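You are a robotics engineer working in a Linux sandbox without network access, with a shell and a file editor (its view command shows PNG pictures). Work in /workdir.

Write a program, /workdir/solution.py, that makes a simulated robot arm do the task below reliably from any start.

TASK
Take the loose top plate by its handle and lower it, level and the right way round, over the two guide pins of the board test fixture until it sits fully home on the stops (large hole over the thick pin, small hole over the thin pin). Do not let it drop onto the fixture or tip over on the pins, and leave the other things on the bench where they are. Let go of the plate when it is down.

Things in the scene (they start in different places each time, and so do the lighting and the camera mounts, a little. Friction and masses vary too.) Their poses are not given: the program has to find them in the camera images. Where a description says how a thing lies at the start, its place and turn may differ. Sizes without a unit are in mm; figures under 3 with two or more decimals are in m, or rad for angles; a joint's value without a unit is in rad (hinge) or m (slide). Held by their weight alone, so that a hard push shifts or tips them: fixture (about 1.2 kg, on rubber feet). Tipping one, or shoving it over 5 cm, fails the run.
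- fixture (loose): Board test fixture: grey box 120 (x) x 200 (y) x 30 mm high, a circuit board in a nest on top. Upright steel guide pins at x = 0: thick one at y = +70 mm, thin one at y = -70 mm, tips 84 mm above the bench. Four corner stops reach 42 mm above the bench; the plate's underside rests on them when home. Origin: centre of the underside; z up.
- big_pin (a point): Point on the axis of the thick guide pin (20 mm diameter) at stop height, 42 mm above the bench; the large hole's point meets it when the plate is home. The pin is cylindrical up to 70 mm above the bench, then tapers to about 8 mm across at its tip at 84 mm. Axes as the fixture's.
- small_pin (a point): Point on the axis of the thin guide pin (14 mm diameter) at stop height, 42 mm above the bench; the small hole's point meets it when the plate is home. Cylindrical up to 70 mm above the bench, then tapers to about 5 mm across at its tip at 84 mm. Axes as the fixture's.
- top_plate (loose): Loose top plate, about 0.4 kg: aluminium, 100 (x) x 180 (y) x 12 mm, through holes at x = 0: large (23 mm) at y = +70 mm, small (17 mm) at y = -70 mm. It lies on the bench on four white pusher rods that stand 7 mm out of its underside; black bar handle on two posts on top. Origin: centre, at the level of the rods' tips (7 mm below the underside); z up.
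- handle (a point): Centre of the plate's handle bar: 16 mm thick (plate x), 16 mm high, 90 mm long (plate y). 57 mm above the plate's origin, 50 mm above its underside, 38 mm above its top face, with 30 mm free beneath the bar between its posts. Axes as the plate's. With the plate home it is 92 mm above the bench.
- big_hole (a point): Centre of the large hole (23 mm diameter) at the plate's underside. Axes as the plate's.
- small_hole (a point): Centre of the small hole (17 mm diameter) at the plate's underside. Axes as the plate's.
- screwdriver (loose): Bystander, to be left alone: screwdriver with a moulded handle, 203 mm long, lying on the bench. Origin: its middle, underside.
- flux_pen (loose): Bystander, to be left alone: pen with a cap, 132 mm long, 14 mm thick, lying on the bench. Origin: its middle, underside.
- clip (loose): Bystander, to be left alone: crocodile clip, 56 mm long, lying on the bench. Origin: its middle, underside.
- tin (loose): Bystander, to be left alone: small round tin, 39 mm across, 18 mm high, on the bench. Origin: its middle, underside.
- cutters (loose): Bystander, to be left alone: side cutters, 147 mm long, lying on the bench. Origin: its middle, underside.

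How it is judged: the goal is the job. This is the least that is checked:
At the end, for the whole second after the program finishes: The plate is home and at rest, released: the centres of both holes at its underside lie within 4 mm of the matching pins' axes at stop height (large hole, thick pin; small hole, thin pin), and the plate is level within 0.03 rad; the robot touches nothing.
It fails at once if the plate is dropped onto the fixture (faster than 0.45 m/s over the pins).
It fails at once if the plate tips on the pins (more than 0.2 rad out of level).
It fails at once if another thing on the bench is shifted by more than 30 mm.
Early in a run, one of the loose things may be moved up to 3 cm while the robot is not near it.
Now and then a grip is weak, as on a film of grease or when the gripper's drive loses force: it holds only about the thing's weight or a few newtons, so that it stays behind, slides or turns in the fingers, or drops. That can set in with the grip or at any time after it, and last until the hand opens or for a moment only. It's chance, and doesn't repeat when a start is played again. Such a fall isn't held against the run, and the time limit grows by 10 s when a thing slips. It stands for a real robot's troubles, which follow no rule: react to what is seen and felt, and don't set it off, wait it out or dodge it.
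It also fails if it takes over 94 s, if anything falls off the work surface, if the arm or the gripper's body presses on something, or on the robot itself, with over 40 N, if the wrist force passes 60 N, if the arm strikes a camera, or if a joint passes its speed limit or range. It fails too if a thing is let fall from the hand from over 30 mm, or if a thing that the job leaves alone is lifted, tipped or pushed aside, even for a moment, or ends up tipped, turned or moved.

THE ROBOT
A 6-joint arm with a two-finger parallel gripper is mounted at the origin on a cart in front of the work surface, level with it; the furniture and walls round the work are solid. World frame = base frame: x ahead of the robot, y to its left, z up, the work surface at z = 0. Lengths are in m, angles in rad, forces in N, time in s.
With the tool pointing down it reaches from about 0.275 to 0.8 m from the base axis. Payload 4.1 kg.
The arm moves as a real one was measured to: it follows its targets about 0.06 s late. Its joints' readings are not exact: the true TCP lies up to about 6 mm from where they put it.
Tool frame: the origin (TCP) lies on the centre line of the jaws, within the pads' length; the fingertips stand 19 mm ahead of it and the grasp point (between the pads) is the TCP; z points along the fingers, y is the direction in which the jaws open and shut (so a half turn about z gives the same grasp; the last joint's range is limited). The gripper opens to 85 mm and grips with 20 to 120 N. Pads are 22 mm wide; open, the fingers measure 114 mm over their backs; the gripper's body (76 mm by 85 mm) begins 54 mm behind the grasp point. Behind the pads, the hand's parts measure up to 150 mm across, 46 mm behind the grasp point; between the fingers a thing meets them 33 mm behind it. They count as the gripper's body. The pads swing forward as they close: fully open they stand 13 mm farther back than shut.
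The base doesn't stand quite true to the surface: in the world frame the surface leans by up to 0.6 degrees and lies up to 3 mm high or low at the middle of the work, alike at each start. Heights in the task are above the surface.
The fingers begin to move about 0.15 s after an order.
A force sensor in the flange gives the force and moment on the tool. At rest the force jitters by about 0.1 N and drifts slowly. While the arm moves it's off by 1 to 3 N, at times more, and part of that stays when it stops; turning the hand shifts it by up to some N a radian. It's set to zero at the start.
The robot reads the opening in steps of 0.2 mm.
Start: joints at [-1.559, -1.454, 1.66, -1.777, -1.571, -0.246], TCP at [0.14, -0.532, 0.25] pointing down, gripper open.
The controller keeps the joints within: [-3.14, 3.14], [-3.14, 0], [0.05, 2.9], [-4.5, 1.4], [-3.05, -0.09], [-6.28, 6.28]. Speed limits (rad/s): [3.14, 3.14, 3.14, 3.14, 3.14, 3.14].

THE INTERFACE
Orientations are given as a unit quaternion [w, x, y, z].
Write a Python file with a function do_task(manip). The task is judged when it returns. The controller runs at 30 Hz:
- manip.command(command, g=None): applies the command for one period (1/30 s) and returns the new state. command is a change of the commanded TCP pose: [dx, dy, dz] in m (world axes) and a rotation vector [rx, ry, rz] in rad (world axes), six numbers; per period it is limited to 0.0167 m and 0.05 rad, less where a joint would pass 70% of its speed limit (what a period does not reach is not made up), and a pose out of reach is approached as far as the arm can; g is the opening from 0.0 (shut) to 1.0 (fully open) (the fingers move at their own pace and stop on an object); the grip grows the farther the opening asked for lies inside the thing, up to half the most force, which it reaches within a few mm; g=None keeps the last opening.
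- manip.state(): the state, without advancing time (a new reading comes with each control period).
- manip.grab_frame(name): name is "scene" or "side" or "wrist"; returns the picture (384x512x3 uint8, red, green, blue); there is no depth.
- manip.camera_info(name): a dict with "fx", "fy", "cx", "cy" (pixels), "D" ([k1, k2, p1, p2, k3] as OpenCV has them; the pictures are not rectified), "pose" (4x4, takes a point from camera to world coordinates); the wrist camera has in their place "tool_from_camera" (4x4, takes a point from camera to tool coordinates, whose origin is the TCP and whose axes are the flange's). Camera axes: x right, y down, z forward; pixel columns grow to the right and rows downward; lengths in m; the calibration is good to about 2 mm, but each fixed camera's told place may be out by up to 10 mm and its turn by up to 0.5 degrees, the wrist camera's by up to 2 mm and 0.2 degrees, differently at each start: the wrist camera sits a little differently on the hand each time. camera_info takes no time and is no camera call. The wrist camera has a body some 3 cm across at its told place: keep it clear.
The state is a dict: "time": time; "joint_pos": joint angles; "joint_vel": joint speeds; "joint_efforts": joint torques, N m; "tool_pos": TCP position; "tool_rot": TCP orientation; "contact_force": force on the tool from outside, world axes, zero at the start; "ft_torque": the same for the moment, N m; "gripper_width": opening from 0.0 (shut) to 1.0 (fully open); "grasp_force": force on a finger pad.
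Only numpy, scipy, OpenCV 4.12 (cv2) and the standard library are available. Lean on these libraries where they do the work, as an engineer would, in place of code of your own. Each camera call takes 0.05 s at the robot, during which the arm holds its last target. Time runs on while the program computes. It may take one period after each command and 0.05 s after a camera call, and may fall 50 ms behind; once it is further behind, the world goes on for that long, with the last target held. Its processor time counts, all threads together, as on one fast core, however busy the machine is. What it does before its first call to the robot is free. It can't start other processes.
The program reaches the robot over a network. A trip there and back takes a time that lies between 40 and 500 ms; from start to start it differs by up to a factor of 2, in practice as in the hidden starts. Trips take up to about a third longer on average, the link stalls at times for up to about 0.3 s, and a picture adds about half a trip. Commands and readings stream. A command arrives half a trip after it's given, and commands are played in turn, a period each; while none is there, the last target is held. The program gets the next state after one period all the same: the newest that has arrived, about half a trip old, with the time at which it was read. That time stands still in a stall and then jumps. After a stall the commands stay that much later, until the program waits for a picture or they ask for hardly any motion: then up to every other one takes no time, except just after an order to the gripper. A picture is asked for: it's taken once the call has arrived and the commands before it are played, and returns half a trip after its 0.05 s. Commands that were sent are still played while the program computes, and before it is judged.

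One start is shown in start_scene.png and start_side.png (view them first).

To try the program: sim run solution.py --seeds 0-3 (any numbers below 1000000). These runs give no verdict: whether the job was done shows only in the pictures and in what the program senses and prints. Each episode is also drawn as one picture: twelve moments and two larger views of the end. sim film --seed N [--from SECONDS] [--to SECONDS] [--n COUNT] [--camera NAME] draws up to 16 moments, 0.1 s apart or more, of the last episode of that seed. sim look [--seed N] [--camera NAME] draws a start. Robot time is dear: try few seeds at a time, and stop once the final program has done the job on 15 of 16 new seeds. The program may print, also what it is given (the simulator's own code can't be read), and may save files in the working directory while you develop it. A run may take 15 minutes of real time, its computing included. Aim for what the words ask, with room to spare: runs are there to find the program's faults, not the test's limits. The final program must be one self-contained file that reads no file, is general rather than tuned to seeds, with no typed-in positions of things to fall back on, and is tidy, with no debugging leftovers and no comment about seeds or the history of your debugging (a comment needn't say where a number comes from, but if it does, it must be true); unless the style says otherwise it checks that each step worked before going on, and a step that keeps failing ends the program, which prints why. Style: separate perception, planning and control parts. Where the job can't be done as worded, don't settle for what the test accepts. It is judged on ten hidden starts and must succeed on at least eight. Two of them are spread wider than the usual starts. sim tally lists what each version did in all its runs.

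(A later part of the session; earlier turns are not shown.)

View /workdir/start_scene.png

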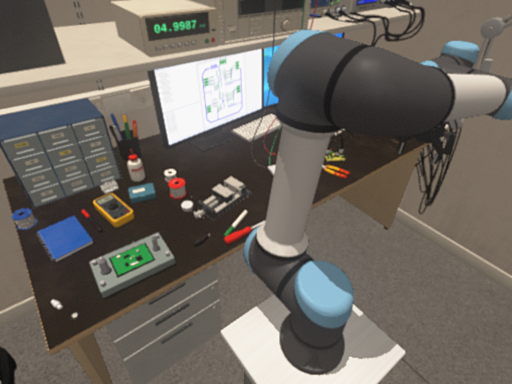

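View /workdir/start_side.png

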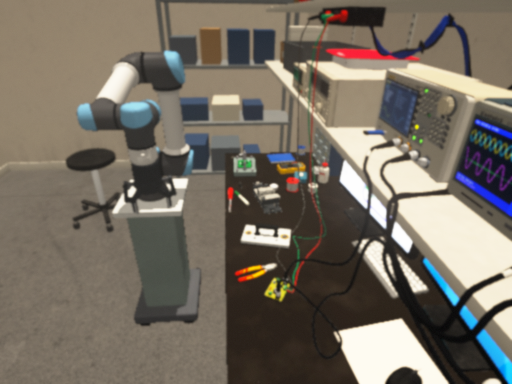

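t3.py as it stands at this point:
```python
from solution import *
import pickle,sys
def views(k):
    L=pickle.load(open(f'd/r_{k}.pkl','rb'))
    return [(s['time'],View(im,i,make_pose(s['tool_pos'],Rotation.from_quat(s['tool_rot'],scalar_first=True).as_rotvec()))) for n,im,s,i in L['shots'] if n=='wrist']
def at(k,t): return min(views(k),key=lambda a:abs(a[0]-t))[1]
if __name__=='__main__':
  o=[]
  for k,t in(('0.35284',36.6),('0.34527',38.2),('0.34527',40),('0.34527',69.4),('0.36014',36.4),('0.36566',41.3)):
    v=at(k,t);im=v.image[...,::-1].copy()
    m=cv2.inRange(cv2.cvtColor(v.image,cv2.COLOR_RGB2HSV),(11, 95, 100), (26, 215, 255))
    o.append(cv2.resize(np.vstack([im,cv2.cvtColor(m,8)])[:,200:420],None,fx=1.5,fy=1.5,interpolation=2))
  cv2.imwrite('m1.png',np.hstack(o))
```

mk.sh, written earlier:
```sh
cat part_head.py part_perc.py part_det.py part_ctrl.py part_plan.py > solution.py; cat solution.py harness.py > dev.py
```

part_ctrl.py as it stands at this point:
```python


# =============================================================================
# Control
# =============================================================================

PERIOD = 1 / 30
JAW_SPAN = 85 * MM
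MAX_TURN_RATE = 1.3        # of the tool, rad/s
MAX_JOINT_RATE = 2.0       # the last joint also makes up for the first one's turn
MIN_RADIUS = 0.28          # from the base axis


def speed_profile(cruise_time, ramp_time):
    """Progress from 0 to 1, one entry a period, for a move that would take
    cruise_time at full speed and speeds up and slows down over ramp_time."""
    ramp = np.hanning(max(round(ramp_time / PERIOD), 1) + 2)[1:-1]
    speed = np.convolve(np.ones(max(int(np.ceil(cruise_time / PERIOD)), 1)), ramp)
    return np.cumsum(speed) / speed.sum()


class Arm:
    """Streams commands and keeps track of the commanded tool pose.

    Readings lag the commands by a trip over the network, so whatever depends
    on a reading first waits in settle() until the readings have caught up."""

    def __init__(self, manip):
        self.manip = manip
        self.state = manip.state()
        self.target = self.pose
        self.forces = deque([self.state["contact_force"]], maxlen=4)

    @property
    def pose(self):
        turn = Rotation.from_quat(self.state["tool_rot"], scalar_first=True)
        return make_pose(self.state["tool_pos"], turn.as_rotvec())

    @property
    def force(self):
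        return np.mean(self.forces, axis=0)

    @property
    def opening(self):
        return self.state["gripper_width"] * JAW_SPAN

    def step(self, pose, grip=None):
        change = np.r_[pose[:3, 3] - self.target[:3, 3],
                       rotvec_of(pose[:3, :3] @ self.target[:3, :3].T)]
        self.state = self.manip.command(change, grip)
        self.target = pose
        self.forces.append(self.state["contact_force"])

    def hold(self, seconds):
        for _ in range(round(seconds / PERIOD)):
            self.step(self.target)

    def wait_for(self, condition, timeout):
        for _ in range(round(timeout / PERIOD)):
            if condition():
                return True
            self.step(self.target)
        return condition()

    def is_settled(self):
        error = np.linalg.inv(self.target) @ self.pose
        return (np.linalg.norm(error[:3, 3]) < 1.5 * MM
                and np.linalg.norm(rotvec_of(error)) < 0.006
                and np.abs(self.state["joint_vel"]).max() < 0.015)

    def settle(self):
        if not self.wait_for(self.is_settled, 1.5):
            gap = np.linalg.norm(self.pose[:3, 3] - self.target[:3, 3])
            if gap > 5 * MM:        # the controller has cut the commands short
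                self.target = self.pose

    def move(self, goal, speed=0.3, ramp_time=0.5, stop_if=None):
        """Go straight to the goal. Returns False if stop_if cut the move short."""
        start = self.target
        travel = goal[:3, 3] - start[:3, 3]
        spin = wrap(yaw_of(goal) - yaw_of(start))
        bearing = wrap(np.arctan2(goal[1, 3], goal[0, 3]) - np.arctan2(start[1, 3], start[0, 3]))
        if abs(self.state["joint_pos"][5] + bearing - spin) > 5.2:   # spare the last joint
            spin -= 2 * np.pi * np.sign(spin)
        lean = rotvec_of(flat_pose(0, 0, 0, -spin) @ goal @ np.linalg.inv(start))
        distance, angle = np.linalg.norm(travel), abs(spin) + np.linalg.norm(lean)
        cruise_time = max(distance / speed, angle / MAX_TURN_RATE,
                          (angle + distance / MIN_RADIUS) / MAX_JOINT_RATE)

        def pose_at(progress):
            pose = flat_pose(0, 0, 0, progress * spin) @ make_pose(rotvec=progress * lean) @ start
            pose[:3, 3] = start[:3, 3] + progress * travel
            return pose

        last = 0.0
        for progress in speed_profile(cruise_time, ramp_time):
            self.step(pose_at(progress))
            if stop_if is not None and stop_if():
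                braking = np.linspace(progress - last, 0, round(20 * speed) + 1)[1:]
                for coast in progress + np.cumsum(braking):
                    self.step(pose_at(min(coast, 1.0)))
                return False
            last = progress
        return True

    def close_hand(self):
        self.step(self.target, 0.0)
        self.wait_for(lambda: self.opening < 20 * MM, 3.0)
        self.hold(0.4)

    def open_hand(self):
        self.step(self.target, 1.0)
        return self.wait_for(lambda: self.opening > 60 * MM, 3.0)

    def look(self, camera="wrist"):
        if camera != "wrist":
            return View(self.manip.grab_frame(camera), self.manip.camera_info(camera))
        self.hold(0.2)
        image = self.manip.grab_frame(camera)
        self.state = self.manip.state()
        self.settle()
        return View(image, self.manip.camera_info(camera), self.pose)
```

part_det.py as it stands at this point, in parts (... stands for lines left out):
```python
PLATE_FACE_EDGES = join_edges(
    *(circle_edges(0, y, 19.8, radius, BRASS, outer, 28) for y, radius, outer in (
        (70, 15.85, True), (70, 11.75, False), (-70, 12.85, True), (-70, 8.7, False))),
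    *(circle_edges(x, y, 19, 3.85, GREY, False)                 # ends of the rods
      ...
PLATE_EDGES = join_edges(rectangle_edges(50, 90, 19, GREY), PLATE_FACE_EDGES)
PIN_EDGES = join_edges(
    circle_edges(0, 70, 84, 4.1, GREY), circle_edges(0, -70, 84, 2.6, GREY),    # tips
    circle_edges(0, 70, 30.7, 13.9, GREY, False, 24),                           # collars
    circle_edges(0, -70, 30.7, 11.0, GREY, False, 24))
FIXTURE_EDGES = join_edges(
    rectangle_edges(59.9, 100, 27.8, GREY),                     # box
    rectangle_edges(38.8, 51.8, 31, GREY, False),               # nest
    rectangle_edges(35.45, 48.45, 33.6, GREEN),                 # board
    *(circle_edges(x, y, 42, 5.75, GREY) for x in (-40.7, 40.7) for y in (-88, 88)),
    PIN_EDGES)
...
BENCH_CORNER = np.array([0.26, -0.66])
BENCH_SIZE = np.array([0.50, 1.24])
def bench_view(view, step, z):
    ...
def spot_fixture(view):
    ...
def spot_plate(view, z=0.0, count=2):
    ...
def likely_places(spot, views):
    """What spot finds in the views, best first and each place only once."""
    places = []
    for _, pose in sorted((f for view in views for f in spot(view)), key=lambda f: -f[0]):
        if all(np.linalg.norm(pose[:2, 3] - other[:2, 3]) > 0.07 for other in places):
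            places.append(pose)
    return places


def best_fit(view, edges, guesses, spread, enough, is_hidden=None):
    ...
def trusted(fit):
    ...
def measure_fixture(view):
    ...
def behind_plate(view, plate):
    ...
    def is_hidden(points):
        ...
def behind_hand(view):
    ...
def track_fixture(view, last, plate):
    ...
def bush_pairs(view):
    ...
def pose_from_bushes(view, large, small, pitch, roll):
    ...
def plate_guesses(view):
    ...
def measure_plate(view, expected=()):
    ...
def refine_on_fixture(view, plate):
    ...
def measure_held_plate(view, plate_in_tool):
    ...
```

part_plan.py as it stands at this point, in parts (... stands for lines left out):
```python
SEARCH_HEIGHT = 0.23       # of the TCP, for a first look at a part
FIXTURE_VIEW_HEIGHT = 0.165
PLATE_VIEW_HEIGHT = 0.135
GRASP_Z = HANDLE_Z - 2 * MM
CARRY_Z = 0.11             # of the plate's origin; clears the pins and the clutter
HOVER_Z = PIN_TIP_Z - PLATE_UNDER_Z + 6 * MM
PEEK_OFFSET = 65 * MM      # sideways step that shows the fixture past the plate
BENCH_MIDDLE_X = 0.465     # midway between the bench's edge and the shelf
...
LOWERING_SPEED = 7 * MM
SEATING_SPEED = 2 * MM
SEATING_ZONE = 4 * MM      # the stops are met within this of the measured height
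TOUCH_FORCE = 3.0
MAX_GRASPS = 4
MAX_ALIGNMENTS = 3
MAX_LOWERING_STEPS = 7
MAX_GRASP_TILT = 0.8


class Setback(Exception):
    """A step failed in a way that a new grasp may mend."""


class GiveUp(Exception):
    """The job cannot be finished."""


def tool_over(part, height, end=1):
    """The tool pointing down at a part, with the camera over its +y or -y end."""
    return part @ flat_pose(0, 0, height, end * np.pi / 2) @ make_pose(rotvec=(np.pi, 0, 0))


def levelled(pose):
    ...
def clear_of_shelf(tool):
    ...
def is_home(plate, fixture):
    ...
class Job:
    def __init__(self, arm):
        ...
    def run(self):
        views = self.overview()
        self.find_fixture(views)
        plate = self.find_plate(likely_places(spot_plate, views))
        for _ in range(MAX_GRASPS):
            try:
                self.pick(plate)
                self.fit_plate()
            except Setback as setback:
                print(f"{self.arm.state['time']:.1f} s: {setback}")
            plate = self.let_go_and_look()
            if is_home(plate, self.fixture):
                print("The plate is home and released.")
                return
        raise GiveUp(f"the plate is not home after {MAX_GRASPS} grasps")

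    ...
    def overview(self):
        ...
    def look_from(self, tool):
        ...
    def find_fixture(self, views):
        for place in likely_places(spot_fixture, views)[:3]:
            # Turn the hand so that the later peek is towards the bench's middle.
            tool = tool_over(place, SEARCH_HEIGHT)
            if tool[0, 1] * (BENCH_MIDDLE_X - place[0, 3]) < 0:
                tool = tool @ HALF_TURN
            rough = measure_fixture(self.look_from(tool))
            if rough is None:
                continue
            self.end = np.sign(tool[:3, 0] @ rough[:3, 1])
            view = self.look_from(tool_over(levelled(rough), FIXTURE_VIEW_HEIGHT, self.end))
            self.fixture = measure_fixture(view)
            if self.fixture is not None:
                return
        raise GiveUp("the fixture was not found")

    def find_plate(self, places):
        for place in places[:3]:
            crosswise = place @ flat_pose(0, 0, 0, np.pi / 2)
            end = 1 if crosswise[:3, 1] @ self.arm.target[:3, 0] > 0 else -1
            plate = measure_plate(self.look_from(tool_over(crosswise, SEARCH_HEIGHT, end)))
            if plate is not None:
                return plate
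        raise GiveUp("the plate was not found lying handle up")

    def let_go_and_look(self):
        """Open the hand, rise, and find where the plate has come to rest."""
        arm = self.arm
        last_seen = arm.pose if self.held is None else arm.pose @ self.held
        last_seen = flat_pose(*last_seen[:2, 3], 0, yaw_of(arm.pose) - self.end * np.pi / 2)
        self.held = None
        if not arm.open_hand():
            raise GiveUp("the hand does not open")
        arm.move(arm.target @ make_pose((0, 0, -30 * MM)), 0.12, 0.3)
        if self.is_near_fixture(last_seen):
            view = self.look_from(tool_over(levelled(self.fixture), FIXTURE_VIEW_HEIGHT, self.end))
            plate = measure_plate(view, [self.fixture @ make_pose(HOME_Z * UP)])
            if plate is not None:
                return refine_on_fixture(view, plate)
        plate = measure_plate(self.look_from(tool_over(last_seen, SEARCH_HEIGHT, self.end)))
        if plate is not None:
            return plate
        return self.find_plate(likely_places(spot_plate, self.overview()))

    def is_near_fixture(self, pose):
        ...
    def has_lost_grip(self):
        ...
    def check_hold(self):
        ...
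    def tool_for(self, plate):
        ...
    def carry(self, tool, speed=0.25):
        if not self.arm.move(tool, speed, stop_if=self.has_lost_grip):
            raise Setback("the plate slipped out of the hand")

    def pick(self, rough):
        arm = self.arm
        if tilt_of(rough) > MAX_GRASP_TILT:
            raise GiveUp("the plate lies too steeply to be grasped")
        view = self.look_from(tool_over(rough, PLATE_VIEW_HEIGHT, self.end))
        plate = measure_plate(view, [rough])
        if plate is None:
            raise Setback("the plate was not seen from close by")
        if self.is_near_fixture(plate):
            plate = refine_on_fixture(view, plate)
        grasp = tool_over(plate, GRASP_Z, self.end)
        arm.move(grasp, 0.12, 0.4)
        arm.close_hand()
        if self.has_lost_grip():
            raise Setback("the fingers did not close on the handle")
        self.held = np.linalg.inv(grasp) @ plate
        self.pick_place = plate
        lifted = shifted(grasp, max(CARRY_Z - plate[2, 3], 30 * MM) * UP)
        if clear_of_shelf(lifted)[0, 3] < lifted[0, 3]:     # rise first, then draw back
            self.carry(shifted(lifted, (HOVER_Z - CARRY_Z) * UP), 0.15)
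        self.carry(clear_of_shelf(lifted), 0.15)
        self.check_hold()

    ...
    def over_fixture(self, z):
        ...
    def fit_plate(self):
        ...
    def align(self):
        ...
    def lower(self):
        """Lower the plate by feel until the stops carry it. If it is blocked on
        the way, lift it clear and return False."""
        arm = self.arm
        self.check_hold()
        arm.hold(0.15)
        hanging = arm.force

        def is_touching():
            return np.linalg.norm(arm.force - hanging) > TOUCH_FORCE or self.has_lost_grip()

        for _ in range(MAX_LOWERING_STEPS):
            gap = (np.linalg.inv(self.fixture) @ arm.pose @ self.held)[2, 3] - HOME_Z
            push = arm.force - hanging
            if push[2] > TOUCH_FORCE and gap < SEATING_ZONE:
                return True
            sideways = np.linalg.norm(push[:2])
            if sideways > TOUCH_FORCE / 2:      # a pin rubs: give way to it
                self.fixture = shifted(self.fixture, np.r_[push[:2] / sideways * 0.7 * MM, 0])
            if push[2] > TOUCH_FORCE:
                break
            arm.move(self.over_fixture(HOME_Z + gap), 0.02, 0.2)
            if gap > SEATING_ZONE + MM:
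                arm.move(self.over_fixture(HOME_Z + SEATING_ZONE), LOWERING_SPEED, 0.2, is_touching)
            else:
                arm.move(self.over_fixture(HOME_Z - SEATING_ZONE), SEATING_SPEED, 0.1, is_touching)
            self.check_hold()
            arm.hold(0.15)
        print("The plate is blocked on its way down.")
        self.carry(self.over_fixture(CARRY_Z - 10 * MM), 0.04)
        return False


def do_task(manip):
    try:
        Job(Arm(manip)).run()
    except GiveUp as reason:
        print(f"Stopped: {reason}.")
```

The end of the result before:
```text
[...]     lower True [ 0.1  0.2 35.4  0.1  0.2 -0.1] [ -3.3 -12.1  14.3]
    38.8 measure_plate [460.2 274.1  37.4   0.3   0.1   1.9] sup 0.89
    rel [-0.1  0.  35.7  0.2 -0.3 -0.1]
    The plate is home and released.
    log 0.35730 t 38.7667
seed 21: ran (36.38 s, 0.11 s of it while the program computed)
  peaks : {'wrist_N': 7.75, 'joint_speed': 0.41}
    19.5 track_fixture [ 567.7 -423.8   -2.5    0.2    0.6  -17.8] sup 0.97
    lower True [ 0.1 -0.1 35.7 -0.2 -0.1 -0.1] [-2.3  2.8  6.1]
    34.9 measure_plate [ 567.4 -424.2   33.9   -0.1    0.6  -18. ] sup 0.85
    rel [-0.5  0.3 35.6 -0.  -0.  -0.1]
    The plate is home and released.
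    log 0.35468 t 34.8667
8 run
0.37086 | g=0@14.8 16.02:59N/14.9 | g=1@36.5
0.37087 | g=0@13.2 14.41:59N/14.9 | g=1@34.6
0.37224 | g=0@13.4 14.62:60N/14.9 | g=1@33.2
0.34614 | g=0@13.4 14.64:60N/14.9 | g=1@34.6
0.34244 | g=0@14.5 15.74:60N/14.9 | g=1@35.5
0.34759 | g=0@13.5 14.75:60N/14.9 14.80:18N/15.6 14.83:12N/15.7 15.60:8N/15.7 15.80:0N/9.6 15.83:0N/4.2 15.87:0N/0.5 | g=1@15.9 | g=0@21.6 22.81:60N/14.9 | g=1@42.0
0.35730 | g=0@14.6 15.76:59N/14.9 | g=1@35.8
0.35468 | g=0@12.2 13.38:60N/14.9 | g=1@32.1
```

```bash
cd /workdir; python3 - <<'E'
s=open('part_ctrl.py').read()
a=s.index("    def close_hand");b=s.index("    def look")
s=s[:a]+'''    def set_hand(self, opening):
        """Order the fingers to an opening without waiting for them."""
        self.step(self.target, opening / JAW_SPAN)

'''+s[b:]
s=s.replace('''    def step(self''','''    @property
    def grip_force(self):
        return self.state["grasp_force"]

    def step(self''').replace("maxlen=4","maxlen=3")
open('part_ctrl.py','w').write(s)
s=open('part_det.py').read()
s=s.replace('''    for _, pose in sorted((f for view in views for f in spot(view)), key=lambda f: -f[0]):
        if all(np.linalg.norm(pose[:2, 3] - other[:2, 3]) > 0.07 for other in places):
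''','''    for score, pose in sorted((f for v in views for f in spot(v)), key=lambda f: -f[0]):
        is_new = all(np.linalg.norm(pose[:2, 3] - other[:2, 3]) > 0.07 for other in places)
        if score > 0.25 and is_new:
''')
open('part_det.py','w').write(s)
E
cat > part_plan.py <<'E'


# =============================================================================
# Planning
# =============================================================================

SWEEP_HEIGHT = 0.28        # heights of the TCP above a part's origin
SEARCH_HEIGHT = 0.23
FIXTURE_VIEW_HEIGHT = 0.165
PLATE_VIEW_HEIGHT = 0.135
APPROACH_HEIGHT = HANDLE_Z + 40 * MM
GRASP_HEIGHT = HANDLE_Z - 2 * MM

CARRY_Z = 0.11             # of the plate's origin; clears the pins and the clutter
HOVER_Z = PIN_TIP_Z - PLATE_UNDER_Z + 6 * MM
PEEK_OFFSET = 65 * MM      # sideways step that shows the fixture past the plate
BENCH_MIDDLE_X = 0.465     # about midway between the bench's edge and the shelf
WRIST_HEIGHT = 0.255       # from the TCP back to the wrist's centre

NARROW_OPENING = 50 * MM   # keeps the fingers within the plate's outline
FIRM_GRIP = 30.0           # N

# The arm gives way by about 0.1 mm a newton and a force is felt some 0.6 s
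# late, so a blocked move ends with about 6 N for each mm/s of its speed.
LOWERING_SPEED = 6 * MM
SEATING_SPEED = 2 * MM
SEATING_ZONE = 4 * MM      # the stops are met within this of their measured height
TOUCH_FORCE = 3.0

MAX_GRASPS = 4
MAX_ALIGNMENTS = 3
MAX_LOWERING_STEPS = 7
MAX_GRASP_TILT = 0.8


class Setback(Exception):
    """A step failed in a way that a new grasp may mend."""


class GiveUp(Exception):
    """The job cannot be finished."""


def tool_over(part, height, end=1):
    """The tool pointing down at a part, with the camera over its +y or -y end."""
    return part @ flat_pose(0, 0, height, end * np.pi / 2) @ make_pose(rotvec=(np.pi, 0, 0))


def levelled(pose):
    return flat_pose(*pose[:3, 3], yaw_of(pose))


def clear_of_shelf(tool):
    """The tool pose, drawn back as far as keeps the wrist off the shelf over the
    bench. The bound is a plane, so it also holds between two such poses."""
    x, _, z = transform(tool, (0, 0, -WRIST_HEIGHT))
    excess = x - (0.555 - 0.8 * (z - 0.42))
    return shifted(tool, (-max(excess, 0), 0, 0))


def is_home(plate, fixture):
    offset = np.linalg.inv(fixture) @ plate
    holes = np.array([[0, PIN_Y, 0], [0, -PIN_Y, 0]])
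    miss = transform(offset, holes) - holes - HOME_Z * UP
    return np.linalg.norm(miss, axis=1).max() < 4 * MM and tilt_of(offset) < 0.03


class Job:
    """The steps of the job, and what is known so far about the two parts."""

    def __init__(self, arm):
        self.arm = arm
        self.fixture = None      # pose in the world
        self.end = None          # the end of either part that the camera is over
        self.held = None         # pose of the plate in the tool frame
        self.pick_place = None   # pose in which the plate was last picked up

    def run(self):
        views = self.overview()
        self.find_fixture(views)
        plate = self.find_plate(views)
        for _ in range(MAX_GRASPS):
            try:
                self.grasp(plate)
                self.lift()
                self.put_over_pins()
            except Setback as setback:
                self.report(setback)
            self.let_go()
            plate = self.find_plate_again()
            if is_home(plate, self.fixture):
                self.report("the plate is home and released")
                return
        raise GiveUp(f"the plate is not home after {MAX_GRASPS} grasps")

    def report(self, message):
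        print(f"{self.arm.state['time']:.1f} s: {message}")

    # ---- finding the parts ----

    def overview(self):
        return [self.arm.look("side"), self.arm.look("scene")]

    def look_from(self, tool):
        self.arm.move(clear_of_shelf(tool))
        return self.arm.look()

    def places(self, spot, views):
        """Where to look for a part: what the fixed cameras suggest, and after
        that what a sweep of the wrist camera along the bench turns up."""
        yield from likely_places(spot, views)[:2]
        for share in (0.25, 0.45, 0.65, 0.8):
            y = BENCH_CORNER[1] + share * BENCH_SIZE[1]
            over = flat_pose(BENCH_MIDDLE_X, y, 0, np.pi / 2)
            view = self.look_from(tool_over(over, SWEEP_HEIGHT))
            yield from likely_places(spot, [view])[:1]

    def find_fixture(self, views):
        for place in self.places(spot_fixture, views):
            # Turn the hand so that the later peek is towards the bench's middle.
            tool = tool_over(place, SEARCH_HEIGHT)
            if tool[0, 1] * (BENCH_MIDDLE_X - place[0, 3]) < 0:
                tool = tool @ HALF_TURN
            rough = measure_fixture(self.look_from(tool))
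            if rough is None:
                continue
            self.end = np.sign(tool[:3, 0] @ rough[:3, 1])
            view = self.look_from(tool_over(levelled(rough), FIXTURE_VIEW_HEIGHT, self.end))
            self.fixture = measure_fixture(view)
            if self.fixture is not None:
                return
        raise GiveUp("the fixture was not found")

    def find_plate(self, views):
        for place in self.places(spot_plate, views):
            # Seen crosswise, the plate is a quarter turn from either grasp.
            crosswise = place @ flat_pose(0, 0, 0, np.pi / 2)
            end = 1 if crosswise[:3, 1] @ self.arm.target[:3, 0] > 0 else -1
            plate = measure_plate(self.look_from(tool_over(crosswise, SEARCH_HEIGHT, end)))
            if plate is not None:
                return plate
        raise GiveUp("the plate was not found lying handle up")

    def find_plate_again(self):
        """Find where the plate has come to rest, first of all under the hand."""
        tool = self.arm.pose
        below = flat_pose(*tool[:2, 3], 0, yaw_of(tool) - self.end * np.pi / 2)
        if self.is_at_fixture(below):
            view = self.look_from(
                tool_over(levelled(self.fixture), FIXTURE_VIEW_HEIGHT, self.end))
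            plate = measure_plate(view, [self.fixture @ make_pose(HOME_Z * UP)])
            if plate is not None:
                return refine_on_fixture(view, plate)
        plate = measure_plate(self.look_from(tool_over(below, SEARCH_HEIGHT, self.end)))
        return plate if plate is not None else self.find_plate(self.overview())

    def is_at_fixture(self, pose):
        return np.linalg.norm(pose[:2, 3] - self.fixture[:2, 3]) < 30 * MM

    # ---- holding the plate ----

    def has_lost_grip(self):
        return not 11 * MM < self.arm.opening < 20 * MM

    def has_weak_grip(self):
        return self.has_lost_grip() or self.arm.grip_force < FIRM_GRIP

    def check_hold(self):
        """Measure how the plate sits in the hand. Returns the view."""
        if not self.has_lost_grip():
            view = self.arm.look()
            held = measure_held_plate(view, self.held)
            if held is not None and not self.has_lost_grip():
                self.held = held
                return view
        raise Setback("the plate is not seen to be held")

    def tool_for(self, plate):
        return plate @ np.linalg.inv(self.held)

    def carry(self, tool, speed=0.25):
        if not self.arm.move(tool, speed, stop_if=self.has_lost_grip):
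            raise Setback("the plate slipped out of the hand")

    def grasp(self, rough):
        arm = self.arm
        if tilt_of(rough) > MAX_GRASP_TILT:
            raise GiveUp("the plate lies too steeply to be grasped")
        view = self.look_from(tool_over(rough, PLATE_VIEW_HEIGHT, self.end))
        plate = measure_plate(view, [rough])
        if plate is None or plate[:3, 1] @ rough[:3, 1] < 0:
            raise Setback("the plate was not confirmed from close by")
        if self.is_at_fixture(plate):
            plate = refine_on_fixture(view, plate)
        arm.set_hand(NARROW_OPENING)
        arm.move(tool_over(plate, APPROACH_HEIGHT, self.end), 0.15, 0.3)
        arm.move(tool_over(plate, GRASP_HEIGHT, self.end), 0.1, 0.3)
        arm.set_hand(0.0)
        if not arm.wait_for(lambda: not self.has_weak_grip(), 2.5):
            raise Setback("the fingers have no firm grip on the handle")
        arm.hold(0.2)
        self.held = np.linalg.inv(arm.target) @ plate
        self.pick_place = plate

    def lift(self):
        """Raise the plate straight up, and put it back if the grip gives way."""
        arm, as_grasped = self.arm, self.held
        lowest = self.pick_place[2, 3] - 0.1 * np.sin(tilt_of(self.pick_place))
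        raised = shifted(arm.target, max(CARRY_Z - lowest, 30 * MM) * UP)
        route = [clear_of_shelf(raised)]
        if route[0][0, 3] < raised[0, 3]:       # rise first, then draw back
            route.insert(0, shifted(raised, (HOVER_Z - CARRY_Z) * UP))
        firm = all(arm.move(tool, 0.15, stop_if=self.has_weak_grip) for tool in route)
        self.check_hold()
        slide = self.held[2, 3] - as_grasped[2, 3]
        swing = rotvec_of(self.held @ np.linalg.inv(as_grasped))[1]
        if not firm or self.has_weak_grip() or slide > 6 * MM or abs(swing) > 0.1:
            self.put_back()
            raise Setback("the grip was weak, so the plate was put back")

    def put_back(self):
        """Set the plate down where it was picked up, from straight above."""
        arm, tool = self.arm, self.tool_for(self.pick_place)
        self.carry(shifted(tool, 6 * MM * UP), 0.1)
        arm.settle()
        arm.move(shifted(tool, -2 * MM * UP), LOWERING_SPEED, 0.1, self.touch_test())

    def let_go(self):
        arm = self.arm
        arm.set_hand(NARROW_OPENING)
        if not arm.wait_for(lambda: arm.opening > 0.7 * NARROW_OPENING, 3.0):
            raise GiveUp("the hand does not open")
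        self.held = None
        arm.move(clear_of_shelf(arm.target @ make_pose(-35 * MM * UP)), 0.12, 0.3)
        arm.set_hand(JAW_SPAN)

    def touch_test(self):
        """A test of whether the load or the grip has changed from what it is now."""
        arm = self.arm
        force, grip = arm.force, arm.grip_force
        return lambda: (np.linalg.norm(arm.force - force) > TOUCH_FORCE
                        or abs(arm.grip_force - grip) > 5 or self.has_lost_grip())

    # ---- putting it over the pins ----

    def over_fixture(self, z):
        """The tool pose that holds the plate in line with the pins at height z."""
        return self.tool_for(self.fixture @ make_pose(z * UP))

    def put_over_pins(self):
        for _ in range(MAX_ALIGNMENTS):
            if self.align() and self.lower():
                return
        above = shifted(self.pick_place, CARRY_Z * UP)
        self.carry(clear_of_shelf(self.tool_for(above)))
        self.check_hold()
        self.put_back()
        self.let_go()
        raise GiveUp("the plate does not go over the pins, so it was put back")

    def align(self):
        """See where the fixture stands now and bring the plate just above the pins."""
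        aside = self.end * PEEK_OFFSET * self.fixture[:3, 0]
        self.carry(clear_of_shelf(shifted(self.over_fixture(CARRY_Z), aside)))
        view = self.check_hold()
        fixture = track_fixture(view, self.fixture, view.tool_pose @ self.held)
        if fixture is None:
            self.report("the fixture was not seen beside the plate")
            return False
        change = np.linalg.inv(self.fixture) @ fixture
        # The earlier view, from straight above, is the better one while it holds.
        if np.linalg.norm(change[:2, 3]) > 1.5 * MM or abs(yaw_of(change)) > 0.006:
            self.fixture = fixture
        self.carry(self.over_fixture(HOVER_Z), 0.12)
        return True

    def lower(self):
        """Lower the plate by feel until the stops carry it. If it is blocked on
        the way, lift it clear and return False."""
        arm = self.arm
        hanging = None
        for _ in range(MAX_LOWERING_STEPS):
            self.check_hold()
            arm.hold(0.1)
            if hanging is None:
                hanging = arm.force
            push = arm.force - hanging
            gap = (np.linalg.inv(self.fixture) @ arm.pose @ self.held)[2, 3] - HOME_Z
            if push[2] > TOUCH_FORCE and gap < SEATING_ZONE:
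                return True
            sideways = np.linalg.norm(push[:2])
            if sideways > TOUCH_FORCE / 2:      # a pin rubs: give way to it
                self.fixture = shifted(self.fixture, np.r_[push[:2] / sideways * 0.7 * MM, 0])
            if push[2] > TOUCH_FORCE:
                break
            is_touching = self.touch_test()
            arm.move(self.over_fixture(HOME_Z + gap), 0.02, 0.2)
            if gap > SEATING_ZONE + MM:
                goal, speed = HOME_Z + SEATING_ZONE, LOWERING_SPEED
            else:
                goal, speed = HOME_Z - SEATING_ZONE, SEATING_SPEED
            arm.move(self.over_fixture(goal), speed, 0.1, is_touching)
        self.report("the plate is blocked on its way down")
        self.carry(self.over_fixture(HOVER_Z + 5 * MM), 0.04)
        return False


def do_task(manip):
    try:
        Job(Arm(manip)).run()
    except GiveUp as reason:
        print(f"Stopped: {reason}.")
E
sh mk.sh; python3 -c "
from t3 import *
o=[views(k)[i][1].image[...,::-1] for k,i in (('0.37086',1),('0.37086',5),('0.35730',1),('0.35730',3),('0.35468',5),('0.34244',-1))]
cv2.imwrite('m1.png',np.vstack([np.hstack(o[:3]),np.hstack(o[3:])]))"
```

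View /workdir/m1.png

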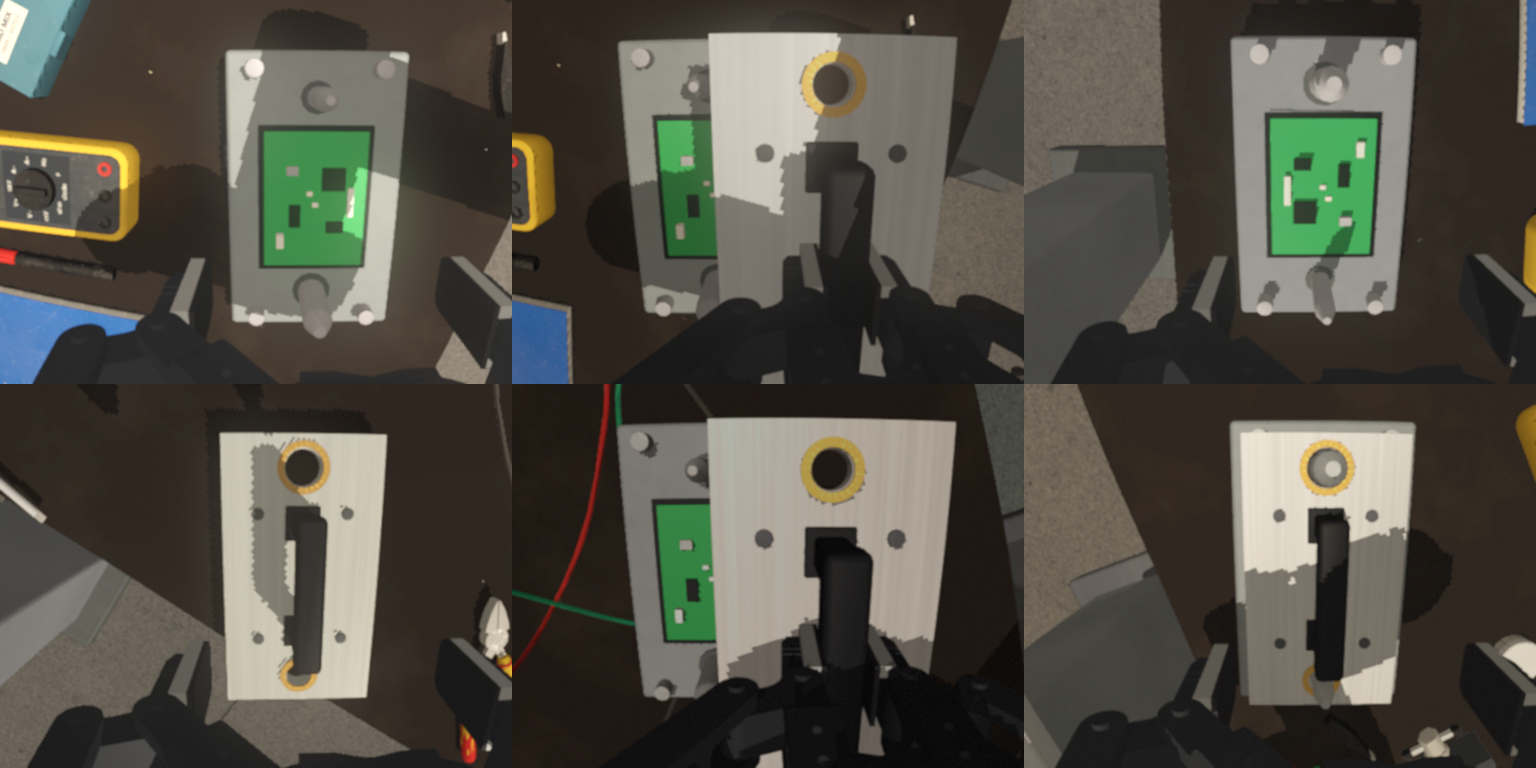

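```bash
cd /workdir; cat > t5.py <<'E'
from t3 import *
import glob,time
rng=np.random.default_rng(0)
for fn in sorted(glob.glob('d/r_*')):
    k=fn[4:-4];V=[v for t,v in views(k)];o=[]
    for v in V[:2]:
        F=measure_fixture(v);o+=[edge_support(v,PIN_EDGES,F),edge_support(v,PIN_EDGES,F@HALF_TURN)]
    v=next(v for v in V[4:] if 55<abs((np.linalg.inv(F)@v.tool_pose)[0,3])*1000<75 and abs((np.linalg.inv(F)@v.tool_pose)[1,3])<.01)
    end=np.sign(v.tool_pose[:3,0]@F[:3,1]);H=measure_held_plate(v,np.linalg.inv(tool_over(np.eye(4),.056,end)));e=[];t0=time.time()
    for i in range(10):
        a=rng.uniform(0,7);G=track_fixture(v,F@flat_pose(.03*np.cos(a),.03*np.sin(a),0,rng.uniform(-.15,.15)),v.tool_pose@H)
        e.append(99 if G is None else np.linalg.norm(G[:3,3]-F[:3,3])*1000)
    print(k,np.round(o,2),np.round(e,1),round((time.time()-t0)/10,2))
E
python3 t5.py
cat > inject.py <<'E'

_step=Arm.step;_I=dict(n=0,job=None)
_ji=Job.__init__
def _init(s,a): _ji(s,a);_I['job']=s
Job.__init__=_init
def _st(s,pose,grip=None):
    j=_I['job']
    if _I['n']==0 and j.held is not None and j.fixture is not None and WHEN(j,pose): _I['n']=1;grip=.3;print('INJECT',s.state['time'],_f(pose))
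    elif 0<_I['n']<12:
        _I['n']+=1
        if _I['n']==12 and grip is None: grip=0.
    _step(s,pose,grip)
Arm.step=_st
E
(cat dev.py inject.py; echo "WHEN=lambda j,p: abs(p[1,3]+.1)<.02") > drop1.py
(cat dev.py inject.py; echo "WHEN=lambda j,p: np.linalg.norm(p[:2,3]-j.fixture[:2,3])<.06") > drop2.py
sim run drop1.py --seeds 12-13 | grep -v -e printed;  sim run drop2.py --seeds 15 | grep -v printed
```

```text
0.34244 [0.82 0.02 0.79 0.04] [0.6 0.6 0.6 0.6 0.6 0.6 0.6 0.6 0.6 0.6] 0.19
0.34527 [0.81 0.05 0.76 0.04] [0.8 0.8 0.8 0.8 0.8 0.8 0.8 0.8 0.8 0.8] 0.19
0.34614 [0.92 0.04 0.92 0.02] [0.5 0.5 0.5 0.5 0.5 0.5 0.5 0.5 0.5 0.5] 0.19
0.34759 [0.86 0.   0.89 0.  ] [0.7 0.7 0.7 0.7 0.7 0.7 0.7 0.7 0.7 0.7] 0.2
0.35284 [0.9  0.04 0.81 0.04] [1. 1. 1. 1. 1. 1. 1. 1. 1. 1.] 0.2
0.35468 [0.86 0.04 0.91 0.08] [0.4 0.4 0.4 0.4 0.4 0.4 0.4 0.4 0.4 0.4] 0.19
0.35633 [0.88 0.02 0.86 0.01] [0.8 0.8 0.8 0.8 0.8 0.8 0.8 0.8 0.8 0.8] 0.15
0.35730 [0.75 0.04 0.78 0.04] [0.8 0.8 0.8 0.8 0.8 0.8 0.8 0.8 0.8 0.8] 0.16
0.36014 [0.9  0.04 0.91 0.01] [0.7 0.7 0.7 0.7 0.7 0.7 0.7 0.7 0.7 0.7] 0.18
0.36566 [0.9  0.   0.85 0.02] [0.9 0.9 0.9 0.9 0.9 0.9 0.9 0.9 0.9 0.9] 0.14
0.37086 [0.89 0.   0.82 0.01] [0.9 0.9 0.9 0.9 0.9 0.9 0.9 0.9 0.9 0.9] 0.16
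0.37087 [0.95 0.05 0.89 0.01] [0.7 0.7 0.7 0.7 0.7 0.7 0.7 0.7 0.7 0.7] 0.16
0.37224 [0.89 0.09 0.86 0.06] [0.6 0.6 0.6 0.6 0.6 0.6 0.6 0.6 0.6 0.6] 0.19
seed 12: ran (52.77 s, 0.47 s of it while the program computed)
  peaks (forces smoothed over 0.04 s; joint_speed as a share of its limit): {'wrist_N': 12.98, 'joint_speed': 0.42}
    5.0 measure_fixture [472.6 190.    1.6   0.2   0.3 -13.8] sup 0.97
    6.5 measure_fixture [472.9 190.1   1.3   0.3   0.3 -13.8] sup 0.96
    9.6 measure_plate [ 554.6 -334.     0.6   -0.4    1.2 -127.9] sup 0.91
    12.1 measure_plate [ 554.8 -332.7    0.2   -0.8    0.1 -127.8] sup 0.95
    16.9 measure_held_plate [  -0.6   -0.2   55.9 -179.8    0.6  -89.9] sup 0.99
    INJECT 18.0083 [ 494.7 -116.7  166.9  179.6   -0.4 -171.8]
    18.8 s: the plate slipped out of the hand
    21.9 measure_plate None sup 0.34
    25.4 measure_plate [356.8 -32.8   3.5  13.  -17.7 -44.7] sup 1.00
    rel [ -59.7 -244.1    3.    13.   -18.1  -30.9]
    28.1 measure_plate [357.6 -34.9   2.   12.1 -17.6 -44.6] sup 0.95
    32.6 measure_held_plate [  -0.1   -0.3   55.9 -179.8    1.   -89.9] sup 0.99
    34.9 measure_held_plate [  -0.1   -0.3   56.4 -179.9    0.8  -89.9] sup 0.97
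    34.9 track_fixture [473.1 190.7   1.    0.3   0.4 -13.8] sup 0.97
    36.8 measure_held_plate [  -0.    -0.3   55.7 -179.8    0.7  -89.9] sup 0.96
    45.4 measure_held_plate [  -0.2   -0.    56.4 -179.7    0.1  -89.9] sup 0.98
    48.3 measure_held_plate [  -0.     0.1   56.3 -179.9    0.   -89.8] sup 0.96
    lower True [ 0.1 -0.1 35.3 -0.2  0.  -0.1] [-5.6  0.2 12.2]
    51.2 measure_plate [472.5 189.6  37.6  -0.1   1.1 -13.9] sup 0.86
    rel [-0.3 -0.3 35.6 -0.2  0.3 -0.1]
    51.2 s: the plate is home and released
    log 0.36014 t 51.2083
seed 13: ran (57.86 s, 0.44 s of it while the program computed)
  peaks (forces smoothed over 0.04 s; joint_speed as a share of its limit): {'wrist_N': 12.05, 'joint_speed': 0.49}
    5.8 measure_fixture [502.2 232.7   1.4   0.1   0.5 -10. ] sup 0.97
    7.5 measure_fixture [502.6 232.8   1.2   0.1   0.5 -10. ] sup 0.95
    10.9 measure_plate [ 414.7 -315.6    0.6   -0.1   -0.7   37.9] sup 0.97
    13.6 measure_plate [ 416.8 -318.2   -0.    -0.2    0.    38.1] sup 0.96
    18.3 measure_held_plate [  0.2   1.2  56.3 179.9   0.3 -89.9] sup 1.00
    INJECT 19.3 [ 425.4 -119.9  166.3  179.7   -0.1  -68.8]
    20.2 s: the plate slipped out of the hand
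    23.8 measure_plate None sup 0.27
    28.0 measure_plate [436.  -81.2  15.2   1.   23.2  12.3] sup 0.97
    rel [ -11.3 -320.8   14.6    0.7   22.8   22.1]
    31.0 measure_plate [434.7 -80.9  15.7   1.   23.   12.4] sup 0.82
    36.3 measure_held_plate [  -0.5    0.2   56.3 -179.3    1.4  -90. ] sup 0.91
    39.1 measure_held_plate [  -0.4    0.2   56.3 -179.4    1.7  -90. ] sup 0.96
    39.1 track_fixture [502.6 233.5   0.9   0.1   0.5  -9.9] sup 0.97
    41.2 measure_held_plate [  -0.4    0.2   55.7 -179.3    1.5  -90. ] sup 0.99
    50.0 measure_held_plate [  -0.6    0.4   56.3 -179.2    1.   -90. ] sup 0.97
    53.0 measure_held_plate [  -0.3    0.2   56.2 -179.4    1.3  -89.9] sup 0.95
    lower True [ 0.2 -0.  35.4 -0.2 -0.3 -0.2] [-5.2  1.7 10.5]
    56.2 measure_plate [502.2 232.3  37.5  -0.3   1.2 -10.1] sup 0.84
    rel [-0.5 -0.5 36.  -0.5  0.1 -0.2]
    56.2 s: the plate is home and released
    log 0.36566 t 56.2167
seed 12 drawn, picture: /workdir/pics/film_33_12.png
seed 13 drawn, picture: /workdir/pics/film_33_13.png
2 run
seed 15: ran (52.46 s, 0.81 s of it while the program computed)
  peaks (forces smoothed over 0.04 s; joint_speed as a share of its limit): {'wrist_N': 9.56, 'joint_speed': 0.41}
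    4.2 measure_fixture [ 497.4 -394.7   -1.2    0.4    0.4  -19.9] sup 0.97
    5.9 measure_fixture [ 497.6 -395.    -1.4    0.5    0.4  -19.9] sup 0.96
    9.4 measure_plate [452.1 161.    3.   -0.6  -1.  157.2] sup 1.00
    12.2 measure_plate [450.2 161.1   2.2  -0.3  -0.2 157.3] sup 0.96
    16.8 measure_held_plate [  0.4  -1.9  56.3 180.    0.4 -89.9] sup 0.99
    20.8 measure_held_plate [   0.3   -1.9   56.3 -179.8    0.6  -89.9] sup 0.98
    20.9 track_fixture [ 497.9 -394.5   -1.7    0.5    0.4  -19.9] sup 0.97
    INJECT 21.1 [ 441.8 -375.8  162.7  179.2    0.5 -109.9]
    21.9 s: the plate slipped out of the hand
    25.5 measure_plate [ 378.5 -351.6    0.5    0.1    1.8  -25.7] sup 0.74
    rel [-126.7    0.2    0.    -0.6   -0.4   -5.7]
    27.4 measure_plate [ 379.2 -351.     0.     0.    -0.1  -25.8] sup 0.95
    32.1 measure_held_plate [   0.2   -1.3   56.  -179.9    0.2  -90. ] sup 0.99
    33.9 measure_held_plate [   0.2   -1.4   55.8 -179.8    0.3  -89.9] sup 0.99
    33.9 track_fixture [ 497.8 -394.4   -1.7    0.5    0.4  -19.9] sup 0.97
    36.0 measure_held_plate [   0.3   -1.4   55.7 -180.     0.1  -90. ] sup 0.85
    44.6 measure_held_plate [   0.2   -1.3   56.1 -179.9   -0.2  -90. ] sup 0.97
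    47.6 measure_held_plate [  0.4  -1.3  56.  179.9  -0.2 -89.8] sup 0.94
    lower True [ 0.2 -0.2 35.5 -0.2  0.  -0.2] [-1.7  3.4  8.5]
    50.8 measure_plate [ 497.5 -395.2   35.2   -0.2    1.   -20.1] sup 0.86
    rel [-0.1  0.2 36.  -0.2  0.  -0.2]
    50.8 s: the plate is home and released
    log 0.37087 t 50.8583
seed 15 drawn, picture: /workdir/pics/film_34_15.png
1 run
```

View /workdir/pics/film_33_12.png

```bash
cd /workdir; python3 -c "
from t3 import *
o=[at(k,t).image[...,::-1] for k,t in (('0.36014',21.9),('0.36014',25.4),('0.36014',28.1),('0.36566',23.8),('0.36566',28),('0.36566',31),('0.37087',25.5),('0.37087',27.4),('0.37087',36))]
cv2.imwrite('m1.png',np.vstack([np.hstack(o[:3]),np.hstack(o[3:6]),np.hstack(o[6:])]))"
```

View /workdir/m1.png

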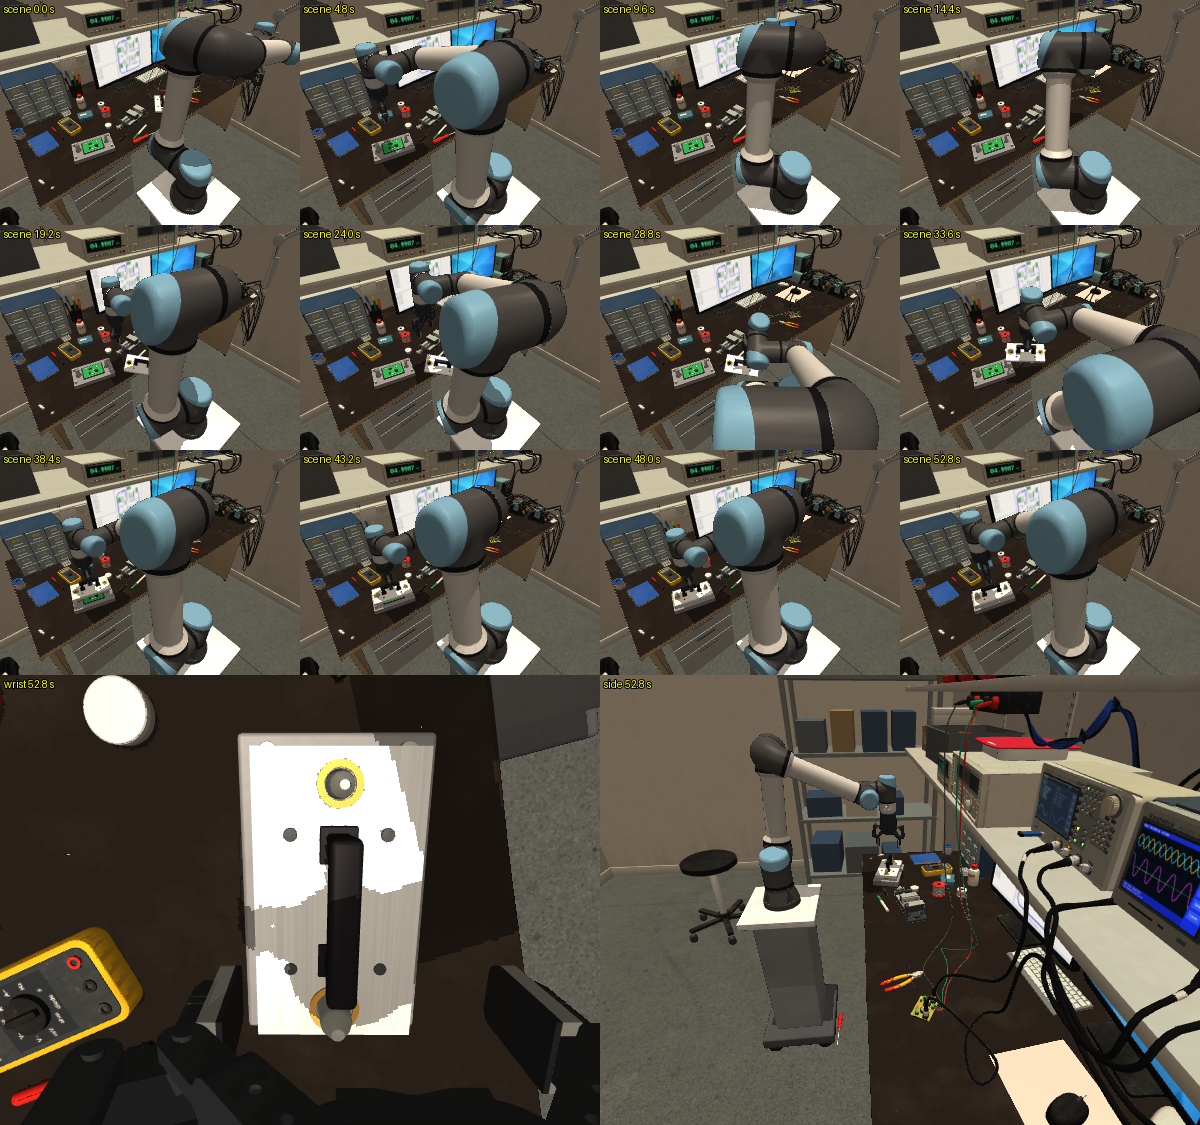

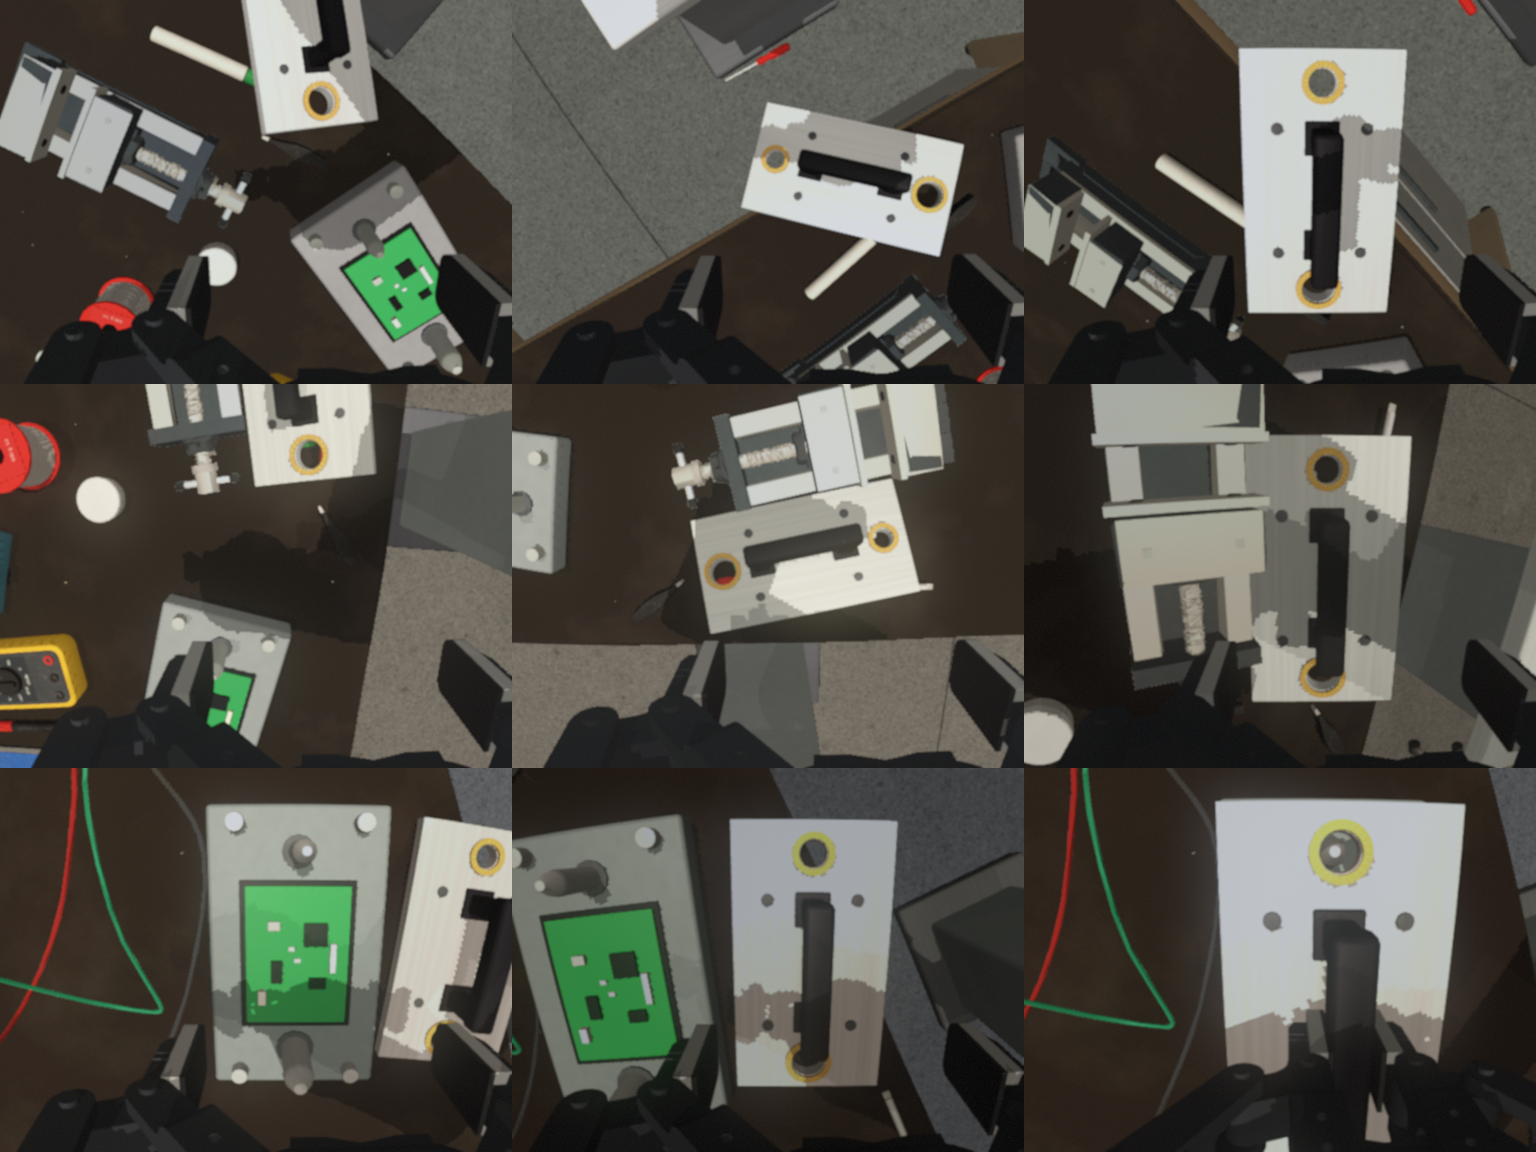

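```bash
cd /workdir; python3 - <<'E'
s=open('part_plan.py').read()
s=s.replace('''            self.let_go()
            plate = self.find_plate_again()
''','''            parted_at = self.arm.pose
            self.let_go()
            plate = self.find_plate_again(parted_at)
''')
s=s.replace('''    def find_plate_again(self):
        """Find where the plate has come to rest, first of all under the hand."""
        tool = self.arm.pose
''','''    def find_plate_again(self, tool):
        """Find where the plate has come to rest, first of all below the tool
        pose at which it left the hand."""
''')
open('part_plan.py','w').write(s)
E
sh mk.sh
(cat dev.py inject.py; echo "WHEN=lambda j,p: np.linalg.norm(p[:2,3]-j.fixture[:2,3])<.01 and p[2,3]<.132") > drop3.py
(cat dev.py; cat <<'E'
_al=Job.align
def _a(s):
    r=_al(s)
    if not _S.get('o'): _S['o']=1; s.fixture=s.fixture@flat_pose(.0025,.002,0,0); s.arm.move(s.over_fixture(HOVER_Z))
    return r
Job.align=_a
_li=Job.lift
def _l(s):
    if not _S.get('w'):
        _S['w']=1; t=s.arm.state['time']; Arm.grip_force=property(lambda a: a.state['grasp_force']*(.2 if t+.7<a.state['time']<t+4 else 1))
    _li(s)
Job.lift=_l
E
) > off3.py
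sim run drop3.py --seeds 16 | grep -v -e printed;  sim run off3.py --seeds 18 | grep -v printed
```

```text
seed 16: ran (28.84 s, 0.12 s of it while the program computed)
  peaks (forces smoothed over 0.04 s; joint_speed as a share of its limit): {'wrist_N': 5.59, 'joint_speed': 0.42}
    4.9 measure_fixture [432.7 179.4   1.   -0.    0.1  -6. ] sup 0.97
    6.4 measure_fixture [432.8 179.4   0.9  -0.    0.2  -6. ] sup 0.95
    9.8 measure_plate [ 492.4 -393.2    0.6   -0.5   -0.2  -60.1] sup 0.99
    12.2 measure_plate [ 492.7 -393.3   -0.3    0.2    0.2  -60.1] sup 0.94
    16.4 measure_held_plate [  0.1  -0.3  56.1 180.   -0.2  90.1] sup 1.00
    20.0 measure_held_plate [   0.1   -0.2   56.2 -179.9   -0.3   89.9] sup 0.98
    20.0 track_fixture [432.7 178.9   0.9   0.    0.2  -6. ] sup 0.95
    21.8 measure_held_plate [   0.2   -0.3   56.  -180.    -0.5   90. ] sup 0.93
    INJECT 23.4167 [433.  179.3 131.8 179.7   0.   84. ]
    24.7 measure_held_plate [ -0.1  -0.9  91.7 180.   -0.4  90.2] sup 0.94
    24.7 s: the plate is not seen to be held
    27.3 measure_plate [432.7 179.4  37.5   0.6  -0.8  -6.3] sup 0.80
    rel [-0.6 -0.2 36.1  0.3 -0.  -0.3]
    27.3 s: the plate is home and released
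    log 0.37224 t 27.3167
seed 16 drawn, picture: /workdir/pics/film_35_16.png
1 run
seed 18: ran (54.81 s, 0.12 s of it while the program computed)
  peaks (forces smoothed over 0.04 s; joint_speed as a share of its limit): {'wrist_N': 21.75, 'joint_speed': 0.4}
    5.7 measure_fixture [465.6 186.4   1.7   0.1   0.3 -18.3] sup 0.97
    7.4 measure_fixture [465.9 186.4   1.4   0.    0.3 -18.2] sup 0.95
    10.6 measure_plate [ 485.7 -306.3    1.4   -0.9   -1.2 -123.2] sup 0.96
    13.4 measure_plate [ 485.2 -306.5    0.5    0.    -0.2 -123. ] sup 0.95
    17.1 measure_held_plate [   0.3    0.1   56.7 -179.9   -0.6   90.1] sup 0.98
    19.6 s: the grip was weak, so the plate was put back
    22.9 measure_plate [ 485.  -306.6    1.9    0.5   -0.3 -123.1] sup 0.98
    rel [ 172.5 -462.2    1.5    0.8   -0.3 -104.8]
    24.8 measure_plate [ 485.3 -306.6    0.6    0.3   -0.  -123.1] sup 0.95
    29.4 measure_held_plate [  0.2   0.3  56.4 179.8  -0.3  90.1] sup 0.99
    32.8 measure_held_plate [  0.2   0.3  56.5 179.8  -0.3  90.1] sup 0.98
    32.8 track_fixture [465.7 185.8   1.3   0.    0.3 -18.2] sup 0.96
    35.4 measure_held_plate [  0.1   0.2  56.  179.7  -0.6  90.1] sup 1.00
    40.2 measure_held_plate [ -0.2   0.1  56.4 179.5  -0.6  90.1] sup 0.99
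    45.4 measure_held_plate [ -0.    0.3  56.5 179.5  -0.4  90. ] sup 0.99
    48.0 measure_held_plate [  0.3   0.4  56.6 179.9  -0.2  90.1] sup 0.96
    50.0 measure_held_plate [   0.7    0.    56.5 -179.7   -0.6   90.1] sup 0.96
    lower True [-0.2  0.4 35.1  0.5  0.3 -0. ] [-6.6 -7.1 18.9]
    53.2 measure_plate [467.6 187.3  37.6   0.4  -0.2 -18.2] sup 0.88
    rel [-0.3 -0.1 35.6 -0.1 -0.  -0.1]
    53.2 s: the plate is home and released
    log 0.34244 t 53.1833
seed 18 drawn, picture: /workdir/pics/film_36_18.png
1 run
```

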